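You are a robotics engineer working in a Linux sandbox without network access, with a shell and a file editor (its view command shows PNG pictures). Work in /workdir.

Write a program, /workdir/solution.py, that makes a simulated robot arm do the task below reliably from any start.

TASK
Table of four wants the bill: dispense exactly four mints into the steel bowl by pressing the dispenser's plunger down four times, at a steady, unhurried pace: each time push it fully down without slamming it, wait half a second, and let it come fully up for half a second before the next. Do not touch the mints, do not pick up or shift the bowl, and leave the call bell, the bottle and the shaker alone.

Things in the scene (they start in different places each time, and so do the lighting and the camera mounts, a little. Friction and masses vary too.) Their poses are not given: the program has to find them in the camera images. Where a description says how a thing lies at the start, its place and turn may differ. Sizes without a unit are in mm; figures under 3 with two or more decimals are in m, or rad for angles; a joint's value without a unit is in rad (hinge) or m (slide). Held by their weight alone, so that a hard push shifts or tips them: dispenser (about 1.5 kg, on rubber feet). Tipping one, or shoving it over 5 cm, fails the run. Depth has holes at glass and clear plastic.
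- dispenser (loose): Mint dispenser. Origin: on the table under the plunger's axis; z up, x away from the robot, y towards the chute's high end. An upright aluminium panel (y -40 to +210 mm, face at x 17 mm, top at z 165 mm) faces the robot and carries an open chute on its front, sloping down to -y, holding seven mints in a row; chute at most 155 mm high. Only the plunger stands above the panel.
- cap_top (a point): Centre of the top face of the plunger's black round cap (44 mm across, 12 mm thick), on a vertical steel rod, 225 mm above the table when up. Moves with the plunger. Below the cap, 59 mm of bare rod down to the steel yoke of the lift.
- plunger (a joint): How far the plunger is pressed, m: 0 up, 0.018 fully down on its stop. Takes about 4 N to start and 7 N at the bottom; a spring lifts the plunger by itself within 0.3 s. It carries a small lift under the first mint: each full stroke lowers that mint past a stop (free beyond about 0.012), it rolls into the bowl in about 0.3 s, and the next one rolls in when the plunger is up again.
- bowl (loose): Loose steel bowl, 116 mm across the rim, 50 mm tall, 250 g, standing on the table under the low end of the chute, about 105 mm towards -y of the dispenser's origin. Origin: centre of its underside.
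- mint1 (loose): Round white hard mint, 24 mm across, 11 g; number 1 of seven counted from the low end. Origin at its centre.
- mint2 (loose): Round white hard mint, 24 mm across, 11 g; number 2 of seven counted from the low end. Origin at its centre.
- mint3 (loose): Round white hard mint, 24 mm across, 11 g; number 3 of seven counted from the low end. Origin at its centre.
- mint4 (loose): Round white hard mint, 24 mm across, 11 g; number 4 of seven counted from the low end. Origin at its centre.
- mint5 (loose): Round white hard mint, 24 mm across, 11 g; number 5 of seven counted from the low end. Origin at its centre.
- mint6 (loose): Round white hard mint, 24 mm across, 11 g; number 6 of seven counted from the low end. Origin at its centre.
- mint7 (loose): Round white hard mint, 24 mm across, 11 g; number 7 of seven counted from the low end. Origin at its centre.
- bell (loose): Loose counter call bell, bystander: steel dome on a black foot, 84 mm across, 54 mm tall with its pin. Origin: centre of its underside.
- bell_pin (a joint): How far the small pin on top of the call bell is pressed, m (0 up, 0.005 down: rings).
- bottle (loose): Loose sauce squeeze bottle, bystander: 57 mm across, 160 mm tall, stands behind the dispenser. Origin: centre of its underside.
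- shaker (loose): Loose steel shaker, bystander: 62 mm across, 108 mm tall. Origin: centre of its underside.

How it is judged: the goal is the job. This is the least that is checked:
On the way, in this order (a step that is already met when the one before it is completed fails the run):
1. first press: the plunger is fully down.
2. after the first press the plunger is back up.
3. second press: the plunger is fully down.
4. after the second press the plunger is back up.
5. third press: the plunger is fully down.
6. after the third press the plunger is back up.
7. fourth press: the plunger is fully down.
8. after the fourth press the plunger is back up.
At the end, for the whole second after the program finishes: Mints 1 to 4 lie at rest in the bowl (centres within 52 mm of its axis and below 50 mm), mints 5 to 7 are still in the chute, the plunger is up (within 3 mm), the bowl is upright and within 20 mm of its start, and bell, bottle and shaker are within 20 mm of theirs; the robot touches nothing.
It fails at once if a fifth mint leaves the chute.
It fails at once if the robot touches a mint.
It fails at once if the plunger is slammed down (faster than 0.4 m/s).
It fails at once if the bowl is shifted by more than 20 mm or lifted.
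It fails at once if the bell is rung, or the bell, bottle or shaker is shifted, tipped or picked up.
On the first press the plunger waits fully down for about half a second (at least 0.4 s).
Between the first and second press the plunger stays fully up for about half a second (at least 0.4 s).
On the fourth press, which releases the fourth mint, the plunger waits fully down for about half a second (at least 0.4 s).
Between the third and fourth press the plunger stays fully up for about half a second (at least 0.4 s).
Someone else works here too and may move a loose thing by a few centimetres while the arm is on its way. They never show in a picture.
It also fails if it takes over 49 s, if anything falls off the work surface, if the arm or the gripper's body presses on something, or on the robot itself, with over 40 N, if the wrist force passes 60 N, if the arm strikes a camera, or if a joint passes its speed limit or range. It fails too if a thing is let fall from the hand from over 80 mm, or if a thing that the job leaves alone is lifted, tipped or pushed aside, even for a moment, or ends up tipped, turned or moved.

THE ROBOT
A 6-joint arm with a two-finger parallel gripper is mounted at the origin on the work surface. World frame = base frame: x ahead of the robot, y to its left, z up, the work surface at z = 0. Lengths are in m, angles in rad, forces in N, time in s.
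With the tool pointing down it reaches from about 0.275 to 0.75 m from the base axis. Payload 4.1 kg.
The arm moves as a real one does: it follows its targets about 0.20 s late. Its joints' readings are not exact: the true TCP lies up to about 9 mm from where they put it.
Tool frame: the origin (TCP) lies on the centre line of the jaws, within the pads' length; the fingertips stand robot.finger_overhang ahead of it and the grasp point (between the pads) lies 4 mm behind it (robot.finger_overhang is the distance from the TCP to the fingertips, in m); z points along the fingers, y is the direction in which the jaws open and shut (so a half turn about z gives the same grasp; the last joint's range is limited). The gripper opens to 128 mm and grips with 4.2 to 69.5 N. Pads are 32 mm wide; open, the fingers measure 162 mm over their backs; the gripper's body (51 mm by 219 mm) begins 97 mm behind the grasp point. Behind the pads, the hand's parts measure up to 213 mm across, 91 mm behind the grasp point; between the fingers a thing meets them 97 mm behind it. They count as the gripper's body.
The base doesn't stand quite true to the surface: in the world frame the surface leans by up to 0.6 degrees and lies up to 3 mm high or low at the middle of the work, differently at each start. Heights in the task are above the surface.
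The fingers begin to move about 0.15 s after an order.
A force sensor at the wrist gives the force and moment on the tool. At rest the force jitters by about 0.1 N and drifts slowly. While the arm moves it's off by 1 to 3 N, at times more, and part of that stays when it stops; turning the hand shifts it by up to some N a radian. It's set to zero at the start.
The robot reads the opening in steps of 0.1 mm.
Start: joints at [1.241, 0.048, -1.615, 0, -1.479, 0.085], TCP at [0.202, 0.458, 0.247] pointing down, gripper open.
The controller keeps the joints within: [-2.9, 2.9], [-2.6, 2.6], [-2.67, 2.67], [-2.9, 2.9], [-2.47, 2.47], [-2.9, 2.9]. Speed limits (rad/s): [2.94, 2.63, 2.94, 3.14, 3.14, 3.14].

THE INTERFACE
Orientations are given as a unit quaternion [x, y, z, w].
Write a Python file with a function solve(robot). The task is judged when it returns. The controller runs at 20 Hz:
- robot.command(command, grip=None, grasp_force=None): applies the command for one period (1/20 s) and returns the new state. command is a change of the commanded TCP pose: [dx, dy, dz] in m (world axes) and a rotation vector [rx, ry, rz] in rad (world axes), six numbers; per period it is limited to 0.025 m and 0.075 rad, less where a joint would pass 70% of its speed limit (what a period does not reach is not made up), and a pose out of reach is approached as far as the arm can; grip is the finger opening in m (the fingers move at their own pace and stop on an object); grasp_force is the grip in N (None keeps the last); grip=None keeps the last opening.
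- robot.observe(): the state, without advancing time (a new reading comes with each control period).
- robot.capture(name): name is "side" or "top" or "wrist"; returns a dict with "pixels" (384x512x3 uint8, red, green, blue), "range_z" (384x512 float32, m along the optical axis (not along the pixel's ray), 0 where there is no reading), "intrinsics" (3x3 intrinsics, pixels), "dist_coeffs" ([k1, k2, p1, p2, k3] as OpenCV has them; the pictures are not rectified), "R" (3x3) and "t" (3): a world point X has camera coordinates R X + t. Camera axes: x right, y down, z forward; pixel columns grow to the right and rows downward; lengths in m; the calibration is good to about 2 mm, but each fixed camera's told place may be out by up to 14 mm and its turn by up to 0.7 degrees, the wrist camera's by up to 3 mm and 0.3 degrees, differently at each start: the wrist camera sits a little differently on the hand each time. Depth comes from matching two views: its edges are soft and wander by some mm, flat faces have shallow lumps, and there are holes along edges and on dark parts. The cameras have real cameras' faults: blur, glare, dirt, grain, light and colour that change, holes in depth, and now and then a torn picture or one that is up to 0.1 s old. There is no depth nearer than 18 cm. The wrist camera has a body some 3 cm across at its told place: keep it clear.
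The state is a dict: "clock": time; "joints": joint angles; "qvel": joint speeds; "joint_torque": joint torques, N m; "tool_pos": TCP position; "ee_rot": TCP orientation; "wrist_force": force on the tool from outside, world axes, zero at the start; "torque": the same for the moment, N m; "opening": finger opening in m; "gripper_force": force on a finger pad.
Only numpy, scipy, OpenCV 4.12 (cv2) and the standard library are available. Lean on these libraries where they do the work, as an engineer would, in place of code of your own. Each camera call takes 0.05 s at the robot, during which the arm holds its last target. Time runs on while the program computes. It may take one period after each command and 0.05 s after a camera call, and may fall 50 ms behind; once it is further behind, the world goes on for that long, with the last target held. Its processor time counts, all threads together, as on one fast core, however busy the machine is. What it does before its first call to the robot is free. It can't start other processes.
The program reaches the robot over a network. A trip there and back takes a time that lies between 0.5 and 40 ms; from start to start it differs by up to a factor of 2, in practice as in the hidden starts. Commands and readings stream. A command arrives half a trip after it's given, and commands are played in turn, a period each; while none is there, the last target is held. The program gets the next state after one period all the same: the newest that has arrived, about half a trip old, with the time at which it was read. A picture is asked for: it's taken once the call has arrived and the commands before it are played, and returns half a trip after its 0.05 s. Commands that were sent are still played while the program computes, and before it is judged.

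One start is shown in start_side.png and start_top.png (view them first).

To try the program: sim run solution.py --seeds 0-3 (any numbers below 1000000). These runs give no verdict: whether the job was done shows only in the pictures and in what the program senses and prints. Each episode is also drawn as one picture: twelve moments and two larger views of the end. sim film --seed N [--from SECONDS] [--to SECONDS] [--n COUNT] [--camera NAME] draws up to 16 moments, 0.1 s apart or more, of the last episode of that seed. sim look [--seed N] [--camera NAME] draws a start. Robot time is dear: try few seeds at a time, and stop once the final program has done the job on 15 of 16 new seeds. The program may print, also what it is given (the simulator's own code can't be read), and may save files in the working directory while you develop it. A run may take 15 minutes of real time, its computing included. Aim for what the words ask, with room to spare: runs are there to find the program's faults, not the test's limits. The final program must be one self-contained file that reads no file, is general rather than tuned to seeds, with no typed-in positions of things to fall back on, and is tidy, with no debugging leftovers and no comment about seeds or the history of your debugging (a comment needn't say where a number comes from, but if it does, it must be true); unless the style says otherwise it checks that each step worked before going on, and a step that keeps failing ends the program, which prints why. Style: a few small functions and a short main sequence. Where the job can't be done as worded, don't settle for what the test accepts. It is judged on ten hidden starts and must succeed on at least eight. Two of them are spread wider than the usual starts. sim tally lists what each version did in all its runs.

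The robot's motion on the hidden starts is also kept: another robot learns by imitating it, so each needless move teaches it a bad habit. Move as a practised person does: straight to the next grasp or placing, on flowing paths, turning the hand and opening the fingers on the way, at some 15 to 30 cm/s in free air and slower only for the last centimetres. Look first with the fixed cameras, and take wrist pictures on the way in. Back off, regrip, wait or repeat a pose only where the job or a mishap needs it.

View /workdir/start_side.png

View /workdir/start_top.png

```bash
cd /workdir; ls -la; sim --help; sim run --help; sim look --help; sim film --help; nproc; python3 -c "import matplotlib"
```

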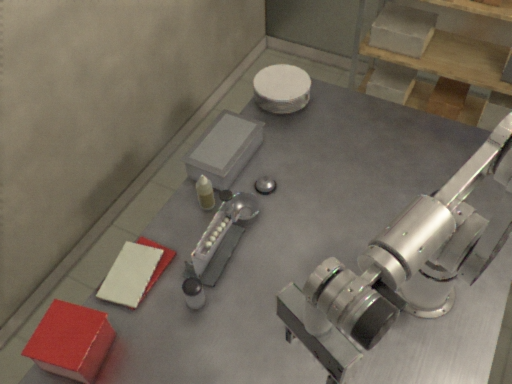

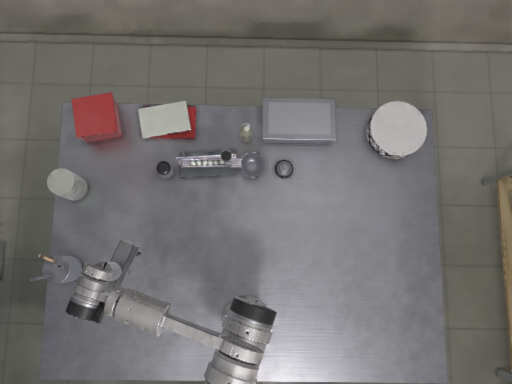

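```text
total 444
drwxr-xr-x  3 agent agent   4096 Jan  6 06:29 .
drwxr-xr-x 23 root  root    4096 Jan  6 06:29 ..
drwxr-xr-x  2 agent agent   4096 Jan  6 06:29 pics
-rw-r--r--  1 agent agent 267607 Jan  1  1970 start_side.png
-rw-r--r--  1 agent agent 171509 Jan  1  1970 start_top.png
usage: sim [-h] {run,look,film,tally} ...

positional arguments:
  {run,look,film,tally}

options:
  -h, --help            show this help message and exit
usage: sim run [-h] [--seeds SEEDS] [--film] program

positional arguments:
  program

options:
  -h, --help     show this help message and exit
  --seeds SEEDS
  --film
usage: sim look [-h] [--seed SEED] [--camera CAMERA]

options:
  -h, --help       show this help message and exit
  --seed SEED
  --camera CAMERA
usage: sim film [-h] [--seed SEED] [--from START] [--to STOP] [--n N]
                [--camera CAMERA]

options:
  -h, --help       show this help message and exit
  --seed SEED
  --from START
  --to STOP
  --n N
  --camera CAMERA
4
Traceback (most recent call last):
  File "<string>", line 1, in <module>
    import matplotlib
ModuleNotFoundError: No module named 'matplotlib'
```

```bash
cd /workdir; mkdir -p d; cat > grab.py <<'E'
import numpy as np, pickle, time, os
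def solve(robot):
    s=robot.observe(); print(s, robot.finger_overhang, [a for a in dir(robot) if a[0]!='_'])
    out={'s':s}
    for n in ['top','side','wrist']:
        out[n]=robot.capture(n)
    out['top2']=robot.capture('top')
    for n in ['top','side','wrist']:
        c=out[n]; print(n,c['intrinsics'].round(1).tolist(),c['dist_coeffs'],(-c['R'].T@c['t']).round(3),c['R'].round(3).tolist(), list(c))
    pickle.dump(out,open('d/g_%d.pkl'%time.time_ns(),'wb'))
E
sim run grab.py --seeds 0-5; ls d pics
```

```text
seed 0: ran (1.55 s)
  peaks (forces smoothed over 0.04 s; joint_speed as a share of its limit): {'wrist_N': 0.02, 'joint_speed': 0.0}
  printed:
    {'clock': 0.0, 'joints': array([ 1.24089054e+00,  4.81796865e-02, -1.61558462e+00,  8.79438403e-05,
           -1.47893778e+00,  8.48740875e-02]), 'qvel': array([ 0.00071927, -0.0005791 , -0.00173379, -0.00084814, -0.00190367,
           -0.0001958 ]), 'joint_torque': array([-1.57347449e-02, -3.73263496e+01,  3.01473120e+01, -1.43443002e+00,
           -3.26723811e-02,  5.13315730e-03]), 'tool_pos': array([0.20133119, 0.45712734, 0.245984  ]), 'ee_rot': array([ 8.37554617e-01,  5.46353323e-01, -4.64183211e-04,  3.06855301e-04]), 'wrist_force': array([0., 0., 0.]), 'torque': array([-4.61706673e-05, -6.49636040e-04,  3.92971597e-04]), 'gripper_force': 0.0, 'opening': 0.12852} 0.008 ['Unreachable', 'capture', 'command', 'finger_overhang', 'observe']
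    top [[484.8, 0.0, 248.8], [0.0, 484.3, 178.3], [0.0, 0.0, 1.0]] [0. 0. 0. 0. 0.] [ 0.222 -0.004  2.112] [[-0.013, -1.0, -0.006], [-0.983, 0.014, -0.18], [0.18, 0.004, -0.984]] ['pixels', 'range_z', 'intrinsics', 'dist_coeffs', 'R', 't']
    side [[487.0, 0.0, 267.7], [0.0, 487.0, 199.8], [0.0, 0.0, 1.0]] [-0.0148  0.      0.      0.      0.    ] [0.094 0.89  1.38 ] [[-0.87, -0.493, 0.013], [-0.391, 0.673, -0.628], [0.3, -0.552, -0.778]] ['pixels', 'range_z', 'intrinsics', 'dist_coeffs', 'R', 't']
    wrist [[314.4, 0.0, 249.5], [0.0, 313.5, 193.5], [0.0, 0.0, 1.0]] [-0.05149  0.05464 -0.00058  0.00043 -0.01781] [0.229 0.524 0.432] [[0.915, -0.404, -0.001], [-0.393, -0.89, 0.233], [-0.095, -0.213, -0.972]] ['pixels', 'range_z', 'intrinsics', 'dist_coeffs', 'R', 't']
seed 1: ran (1.56 s)
  peaks (forces smoothed over 0.04 s; joint_speed as a share of its limit): {'wrist_N': 0.04, 'joint_speed': 0.0}
  printed:
    {'clock': 0.0, 'joints': array([ 1.24090676e+00,  4.81946711e-02, -1.61450860e+00,  7.89738614e-05,
           -1.47893855e+00,  8.49060677e-02]), 'qvel': array([-3.23769425e-04,  2.44879247e-04, -1.74110476e-03,  1.30458609e-05,
            1.66474951e-03,  1.38177933e-03]), 'joint_torque': array([-2.72692010e-01, -3.69839755e+01,  3.20916399e+01, -1.46041409e+00,
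            2.32388744e-02,  1.20105423e-02]), 'tool_pos': array([0.20147834, 0.45757125, 0.24649397]), 'ee_rot': array([ 8.37558812e-01,  5.46347173e-01, -4.35748161e-05, -1.58638234e-05]), 'wrist_force': array([0., 0., 0.]), 'torque': array([0.00752965, 0.00501948, 0.00283726]), 'gripper_force': 0.0, 'opening': 0.12852} 0.008 ['Unreachable', 'capture', 'command', 'finger_overhang', 'observe']
    top [[484.8, 0.0, 248.8], [0.0, 484.3, 178.3], [0.0, 0.0, 1.0]] [0. 0. 0. 0. 0.] [0.211 0.022 2.127] [[-0.02, -1.0, -0.01], [-0.984, 0.021, -0.176], [0.177, 0.006, -0.984]] ['pixels', 'range_z', 'intrinsics', 'dist_coeffs', 'R', 't']
    side [[487.0, 0.0, 267.7], [0.0, 487.0, 199.8], [0.0, 0.0, 1.0]] [-0.0148  0.      0.      0.      0.    ] [0.105 0.913 1.392] [[-0.888, -0.459, -0.002], [-0.355, 0.69, -0.631], [0.291, -0.56, -0.776]] ['pixels', 'range_z', 'intrinsics', 'dist_coeffs', 'R', 't']
    wrist [[314.4, 0.0, 249.5], [0.0, 313.5, 193.5], [0.0, 0.0, 1.0]] [-0.05149  0.05464 -0.00058  0.00043 -0.01781] [0.229 0.524 0.432] [[0.915, -0.404, -0.001], [-0.393, -0.89, 0.232], [-0.094, -0.212, -0.973]] ['pixels', 'range_z', 'intrinsics', 'dist_coeffs', 'R', 't']
seed 2: ran (1.57 s)
  peaks (forces smoothed over 0.04 s; joint_speed as a share of its limit): {'wrist_N': 0.04, 'joint_speed': 0.0}
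  printed:
    {'clock': 0.0, 'joints': array([ 1.24091802e+00,  4.81950658e-02, -1.61450114e+00,  8.59001342e-05,
           -1.47894764e+00,  8.49159691e-02]), 'qvel': array([-0.00056852, -0.0006752 ,  0.00138284,  0.00044941,  0.00047076,
           -0.0013081 ]), 'joint_torque': array([ 4.72279578e-02, -3.74586635e+01,  3.20079324e+01, -1.42802320e+00,
           -3.47737466e-02, -9.29837109e-03]), 'tool_pos': array([0.20147052, 0.45757404, 0.24649695]), 'ee_rot': array([ 8.37558615e-01,  5.46347475e-01, -4.64934083e-05, -1.79599196e-05]), 'wrist_force': array([0., 0., 0.]), 'torque': array([-0.00011559,  0.00109389,  0.0008249 ]), 'gripper_force': 0.0, 'opening': 0.12852} 0.008 ['Unreachable', 'capture', 'command', 'finger_overhang', 'observe']
    top [[484.8, 0.0, 248.8], [0.0, 484.3, 178.3], [0.0, 0.0, 1.0]] [0. 0. 0. 0. 0.] [0.207 0.019 2.139] [[0.011, -1.0, 0.008], [-0.982, -0.012, -0.189], [0.189, -0.006, -0.982]] ['pixels', 'range_z', 'intrinsics', 'dist_coeffs', 'R', 't']
    side [[487.0, 0.0, 267.7], [0.0, 487.0, 199.8], [0.0, 0.0, 1.0]] [-0.0148  0.      0.      0.      0.    ] [0.09  0.91  1.417] [[-0.874, -0.486, -0.008], [-0.372, 0.679, -0.632], [0.313, -0.55, -0.775]] ['pixels', 'range_z', 'intrinsics', 'dist_coeffs', 'R', 't']
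    wrist [[314.4, 0.0, 249.5], [0.0, 313.5, 193.5], [0.0, 0.0, 1.0]] [-0.05149  0.05464 -0.00058  0.00043 -0.01781] [0.229 0.524 0.432] [[0.915, -0.404, -0.001], [-0.393, -0.89, 0.232], [-0.094, -0.212, -0.973]] ['pixels', 'range_z', 'intrinsics', 'dist_coeffs', 'R', 't']
seed 3: ran (1.56 s)
  peaks (forces smoothed over 0.04 s; joint_speed as a share of its limit): {'wrist_N': 0.04, 'joint_speed': 0.0}
  printed:
    {'clock': 0.0, 'joints': array([ 1.24090103e+00,  4.81927552e-02, -1.61451312e+00,  7.98679252e-05,
           -1.47891906e+00,  8.48996442e-02]), 'qvel': array([-0.00079389,  0.00085561,  0.00035805,  0.00169741, -0.0003619 ,
           -0.00099109]), 'joint_torque': array([ 3.24411774e-01, -3.74219731e+01,  3.20134477e+01, -1.37217679e+00,
           -2.30145323e-02, -1.83742735e-03]), 'tool_pos': array([0.20148251, 0.45757568, 0.2464927 ]), 'ee_rot': array([ 8.37558648e-01,  5.46347426e-01, -3.71914684e-05, -2.14125970e-05]), 'wrist_force': array([0., 0., 0.]), 'torque': array([-0.00592768,  0.00092844,  0.00451882]), 'gripper_force': 0.0, 'opening': 0.12852} 0.008 ['Unreachable', 'capture', 'command', 'finger_overhang', 'observe']
    top [[484.8, 0.0, 248.8], [0.0, 484.3, 178.3], [0.0, 0.0, 1.0]] [0. 0. 0. 0. 0.] [0.203 0.012 2.131] [[0.023, -1.0, 0.001], [-0.984, -0.023, -0.176], [0.176, 0.003, -0.984]] ['pixels', 'range_z', 'intrinsics', 'dist_coeffs', 'R', 't']
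    side [[487.0, 0.0, 267.7], [0.0, 487.0, 199.8], [0.0, 0.0, 1.0]] [-0.0148  0.      0.      0.      0.    ] [0.06  0.926 1.372] [[-0.879, -0.478, -0.001], [-0.358, 0.66, -0.661], [0.316, -0.58, -0.751]] ['pixels', 'range_z', 'intrinsics', 'dist_coeffs', 'R', 't']
    wrist [[314.4, 0.0, 249.5], [0.0, 313.5, 193.5], [0.0, 0.0, 1.0]] [-0.05149  0.05464 -0.00058  0.00043 -0.01781] [0.229 0.524 0.432] [[0.915, -0.404, -0.001], [-0.393, -0.89, 0.232], [-0.094, -0.212, -0.973]] ['pixels', 'range_z', 'intrinsics', 'dist_coeffs', 'R', 't']
seed 4: ran (1.57 s)
  peaks (forces smoothed over 0.04 s; joint_speed as a share of its limit): {'wrist_N': 0.03, 'joint_speed': 0.0}
  printed:
    {'clock': 0.0, 'joints': array([ 1.24090840e+00,  4.81966279e-02, -1.61450442e+00,  9.67577400e-05,
           -1.47893590e+00,  8.48988595e-02]), 'qvel': array([-0.00017986,  0.00052234, -0.00116564, -0.00122063,  0.00017934,
            0.00013684]), 'joint_torque': array([-1.93761997e-01, -3.69927741e+01,  3.20852481e+01, -1.44499031e+00,
            2.11472682e-04, -7.01771953e-03]), 'tool_pos': array([0.20147189, 0.4575763 , 0.24649395]), 'ee_rot': array([ 8.37556841e-01,  5.46350195e-01, -4.71016207e-05, -2.43439062e-05]), 'wrist_force': array([0., 0., 0.]), 'torque': array([ 0.00105152, -0.0019667 ,  0.00920319]), 'gripper_force': 0.0, 'opening': 0.12852} 0.008 ['Unreachable', 'capture', 'command', 'finger_overhang', 'observe']
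    top [[484.8, 0.0, 248.8], [0.0, 484.3, 178.3], [0.0, 0.0, 1.0]] [0. 0. 0. 0. 0.] [0.21  0.011 2.127] [[0.008, -1.0, -0.008], [-0.983, -0.006, -0.181], [0.181, 0.009, -0.983]] ['pixels', 'range_z', 'intrinsics', 'dist_coeffs', 'R', 't']
    side [[487.0, 0.0, 267.7], [0.0, 487.0, 199.8], [0.0, 0.0, 1.0]] [-0.0148  0.      0.      0.      0.    ] [0.117 0.883 1.408] [[-0.889, -0.457, 0.013], [-0.367, 0.696, -0.617], [0.273, -0.554, -0.787]] ['pixels', 'range_z', 'intrinsics', 'dist_coeffs', 'R', 't']
    wrist [[314.4, 0.0, 249.5], [0.0, 313.5, 193.5], [0.0, 0.0, 1.0]] [-0.05149  0.05464 -0.00058  0.00043 -0.01781] [0.229 0.524 0.432] [[0.915, -0.404, -0.001], [-0.393, -0.89, 0.232], [-0.094, -0.212, -0.973]] ['pixels', 'range_z', 'intrinsics', 'dist_coeffs', 'R', 't']
seed 5: ran (1.57 s)
  peaks (forces smoothed over 0.04 s; joint_speed as a share of its limit): {'wrist_N': 0.03, 'joint_speed': 0.0}
  printed:
    {'clock': 0.0, 'joints': array([ 1.24090835e+00,  4.85751209e-02, -1.61451166e+00,  6.67447256e-05,
           -1.47892535e+00,  8.48834596e-02]), 'qvel': array([ 0.00044403,  0.00176855, -0.00066552, -0.00148538,  0.0004765 ,
           -0.00022984]), 'joint_torque': array([-2.40804165e-02, -3.34238354e+01,  3.19855798e+01, -1.42740310e+00,
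           -5.83443490e-02,  5.99310991e-03]), 'tool_pos': array([0.2014746 , 0.45754811, 0.2463037 ]), 'ee_rot': array([ 8.37551881e-01,  5.46357759e-01, -1.85770234e-04,  1.02881270e-04]), 'wrist_force': array([0., 0., 0.]), 'torque': array([-0.00885706, -0.00311513, -0.00075563]), 'gripper_force': 0.0, 'opening': 0.12852} 0.008 ['Unreachable', 'capture', 'command', 'finger_overhang', 'observe']
    top [[484.8, 0.0, 248.8], [0.0, 484.3, 178.3], [0.0, 0.0, 1.0]] [0. 0. 0. 0. 0.] [0.209 0.012 2.112] [[-0.021, -1.0, -0.0], [-0.984, 0.021, -0.179], [0.179, -0.003, -0.984]] ['pixels', 'range_z', 'intrinsics', 'dist_coeffs', 'R', 't']
    side [[487.0, 0.0, 267.7], [0.0, 487.0, 199.8], [0.0, 0.0, 1.0]] [-0.0148  0.      0.      0.      0.    ] [0.072 0.896 1.404] [[-0.884, -0.467, -0.025], [-0.347, 0.691, -0.634], [0.314, -0.551, -0.773]] ['pixels', 'range_z', 'intrinsics', 'dist_coeffs', 'R', 't']
    wrist [[314.4, 0.0, 249.5], [0.0, 313.5, 193.5], [0.0, 0.0, 1.0]] [-0.05149  0.05464 -0.00058  0.00043 -0.01781] [0.229 0.524 0.432] [[0.915, -0.404, -0.001], [-0.393, -0.89, 0.232], [-0.094, -0.212, -0.973]] ['pixels', 'range_z', 'intrinsics', 'dist_coeffs', 'R', 't']
6 run
d:
g_1799217008754256365.pkl
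g_1799217008772622073.pkl
g_1799217008799752423.pkl
g_1799217008803555349.pkl
g_1799217011577314632.pkl
g_1799217011651330422.pkl

pics:
```

```bash
cd /workdir; cat > v.py <<'E'
import numpy as np,cv2,pickle,glob
def cloud(c):
    v,u=np.mgrid[:384,:512]
    n=cv2.undistortPoints(np.stack([u,v],-1).reshape(-1,1,2).astype(np.float32),c['intrinsics'],c['dist_coeffs']).reshape(384,512,2)
    P=np.dstack([n,np.ones((384,512))])*c['range_z'][...,None]
    return (P-c['t'])@c['R']
def hm(c):
    P=cloud(c); h=cv2.applyColorMap(np.clip(P[...,2]/.26*255,0,255).astype(np.uint8),cv2.COLORMAP_JET); h[c['range_z']==0]=0; return h
if __name__=='__main__':
  rows=[]
  for f in sorted(glob.glob('d/g_*')):
    d=pickle.load(open(f,'rb')); r=[]
    for n,(x,y) in [('top',(150,90)),('side',(140,140))]:
        c=d[n]
        for im in (c['pixels'][...,::-1],hm(c)):
            r.append(cv2.resize(im[y:y+140,x:x+170],None,fx=2.6,fy=2.6,interpolation=cv2.INTER_CUBIC))
    rows.append(np.hstack(r))
  cv2.imwrite('a.png',np.vstack(rows[:3]));cv2.imwrite('b.png',np.vstack(rows[3:]))
  cv2.imwrite('c.png',np.hstack([d['wrist']['pixels'][...,::-1],hm(d['wrist'])]))
E
python3 v.py
```

View /workdir/a.png

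View /workdir/b.png

View /workdir/c.png

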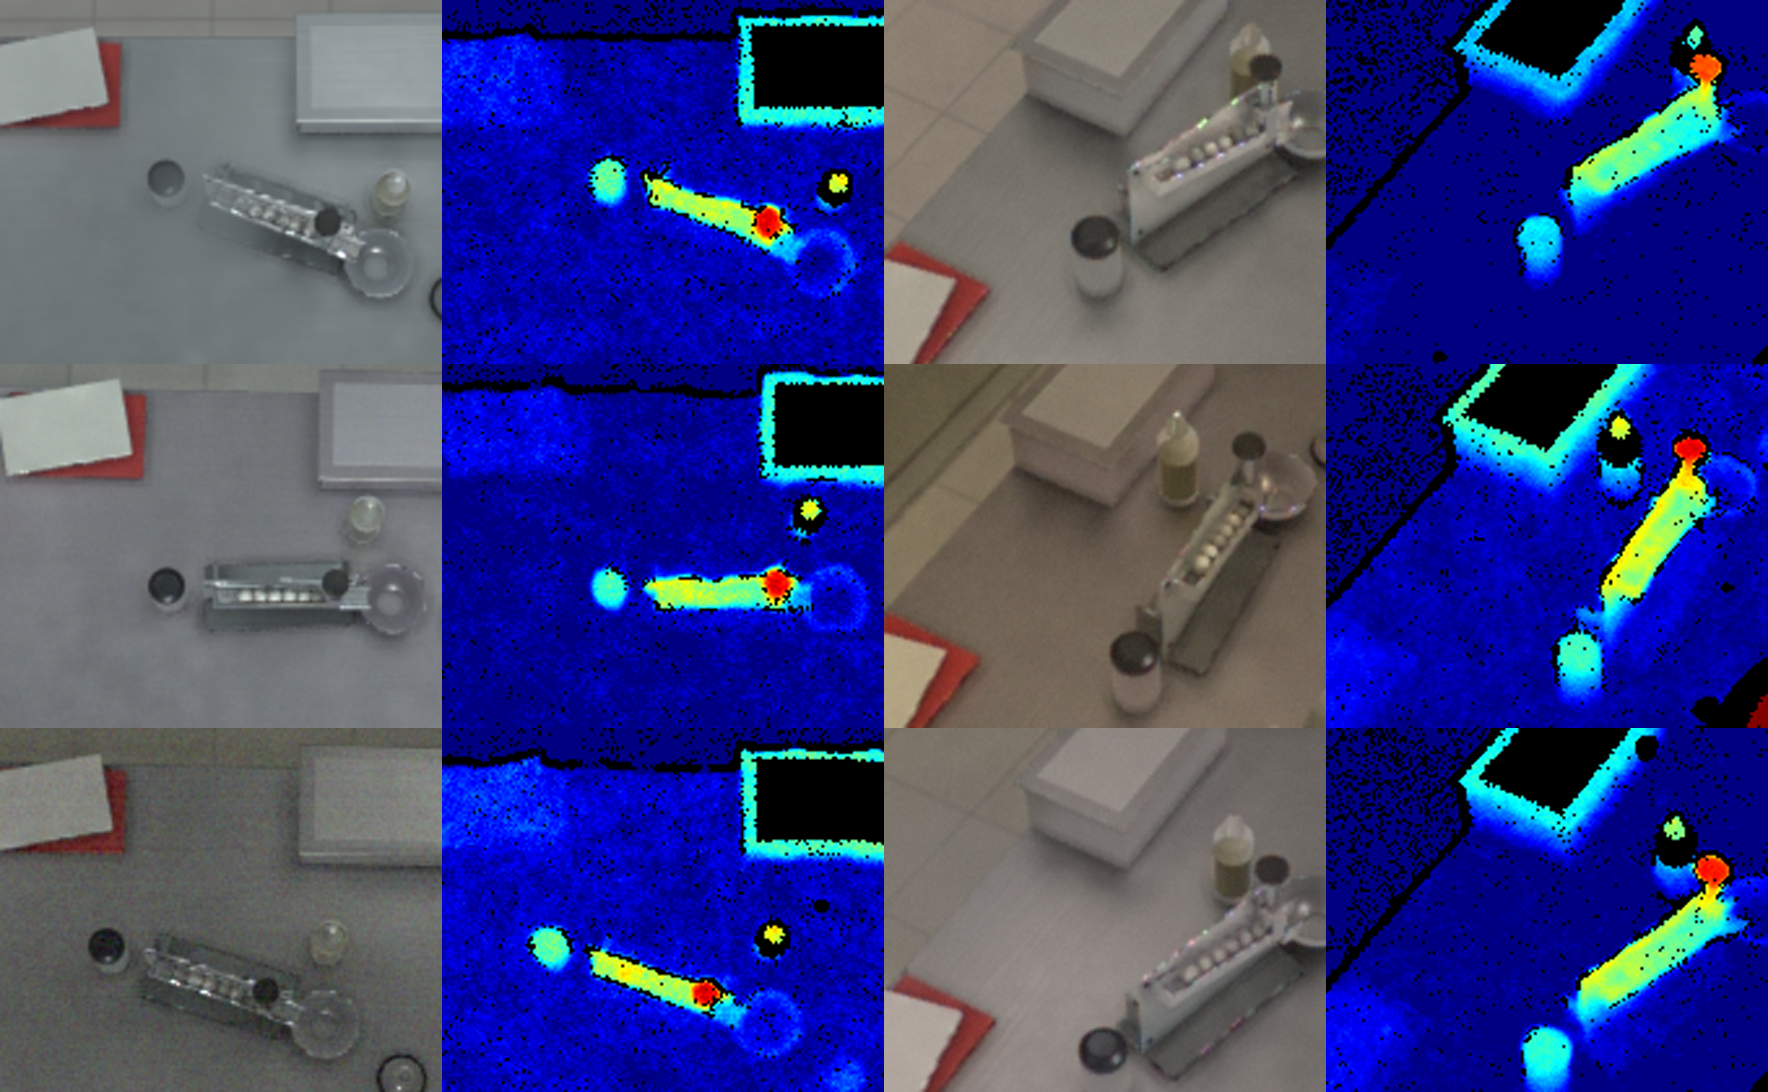

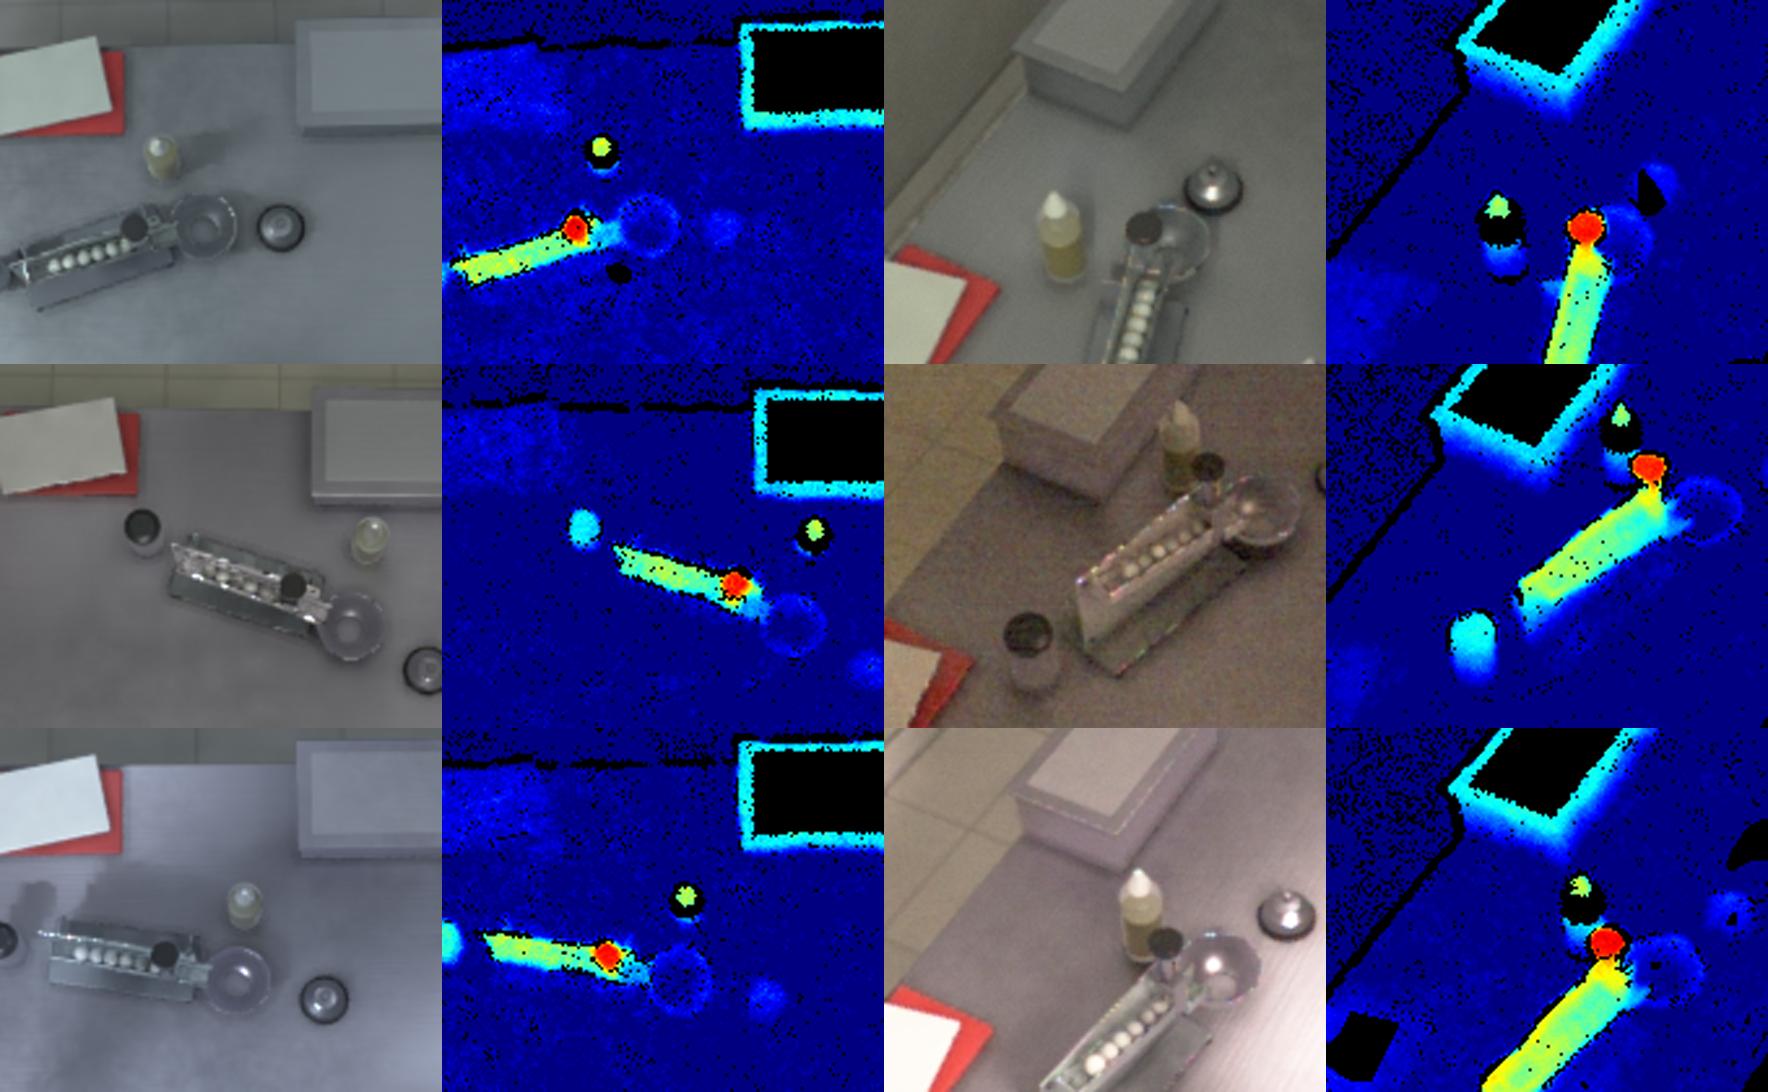

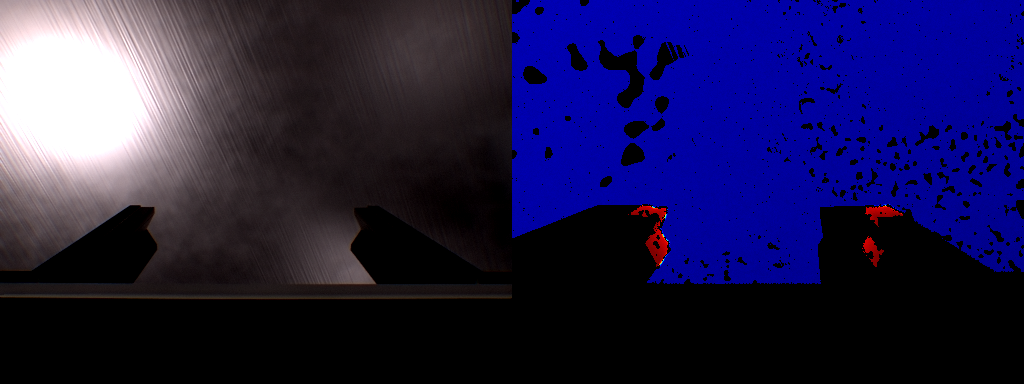

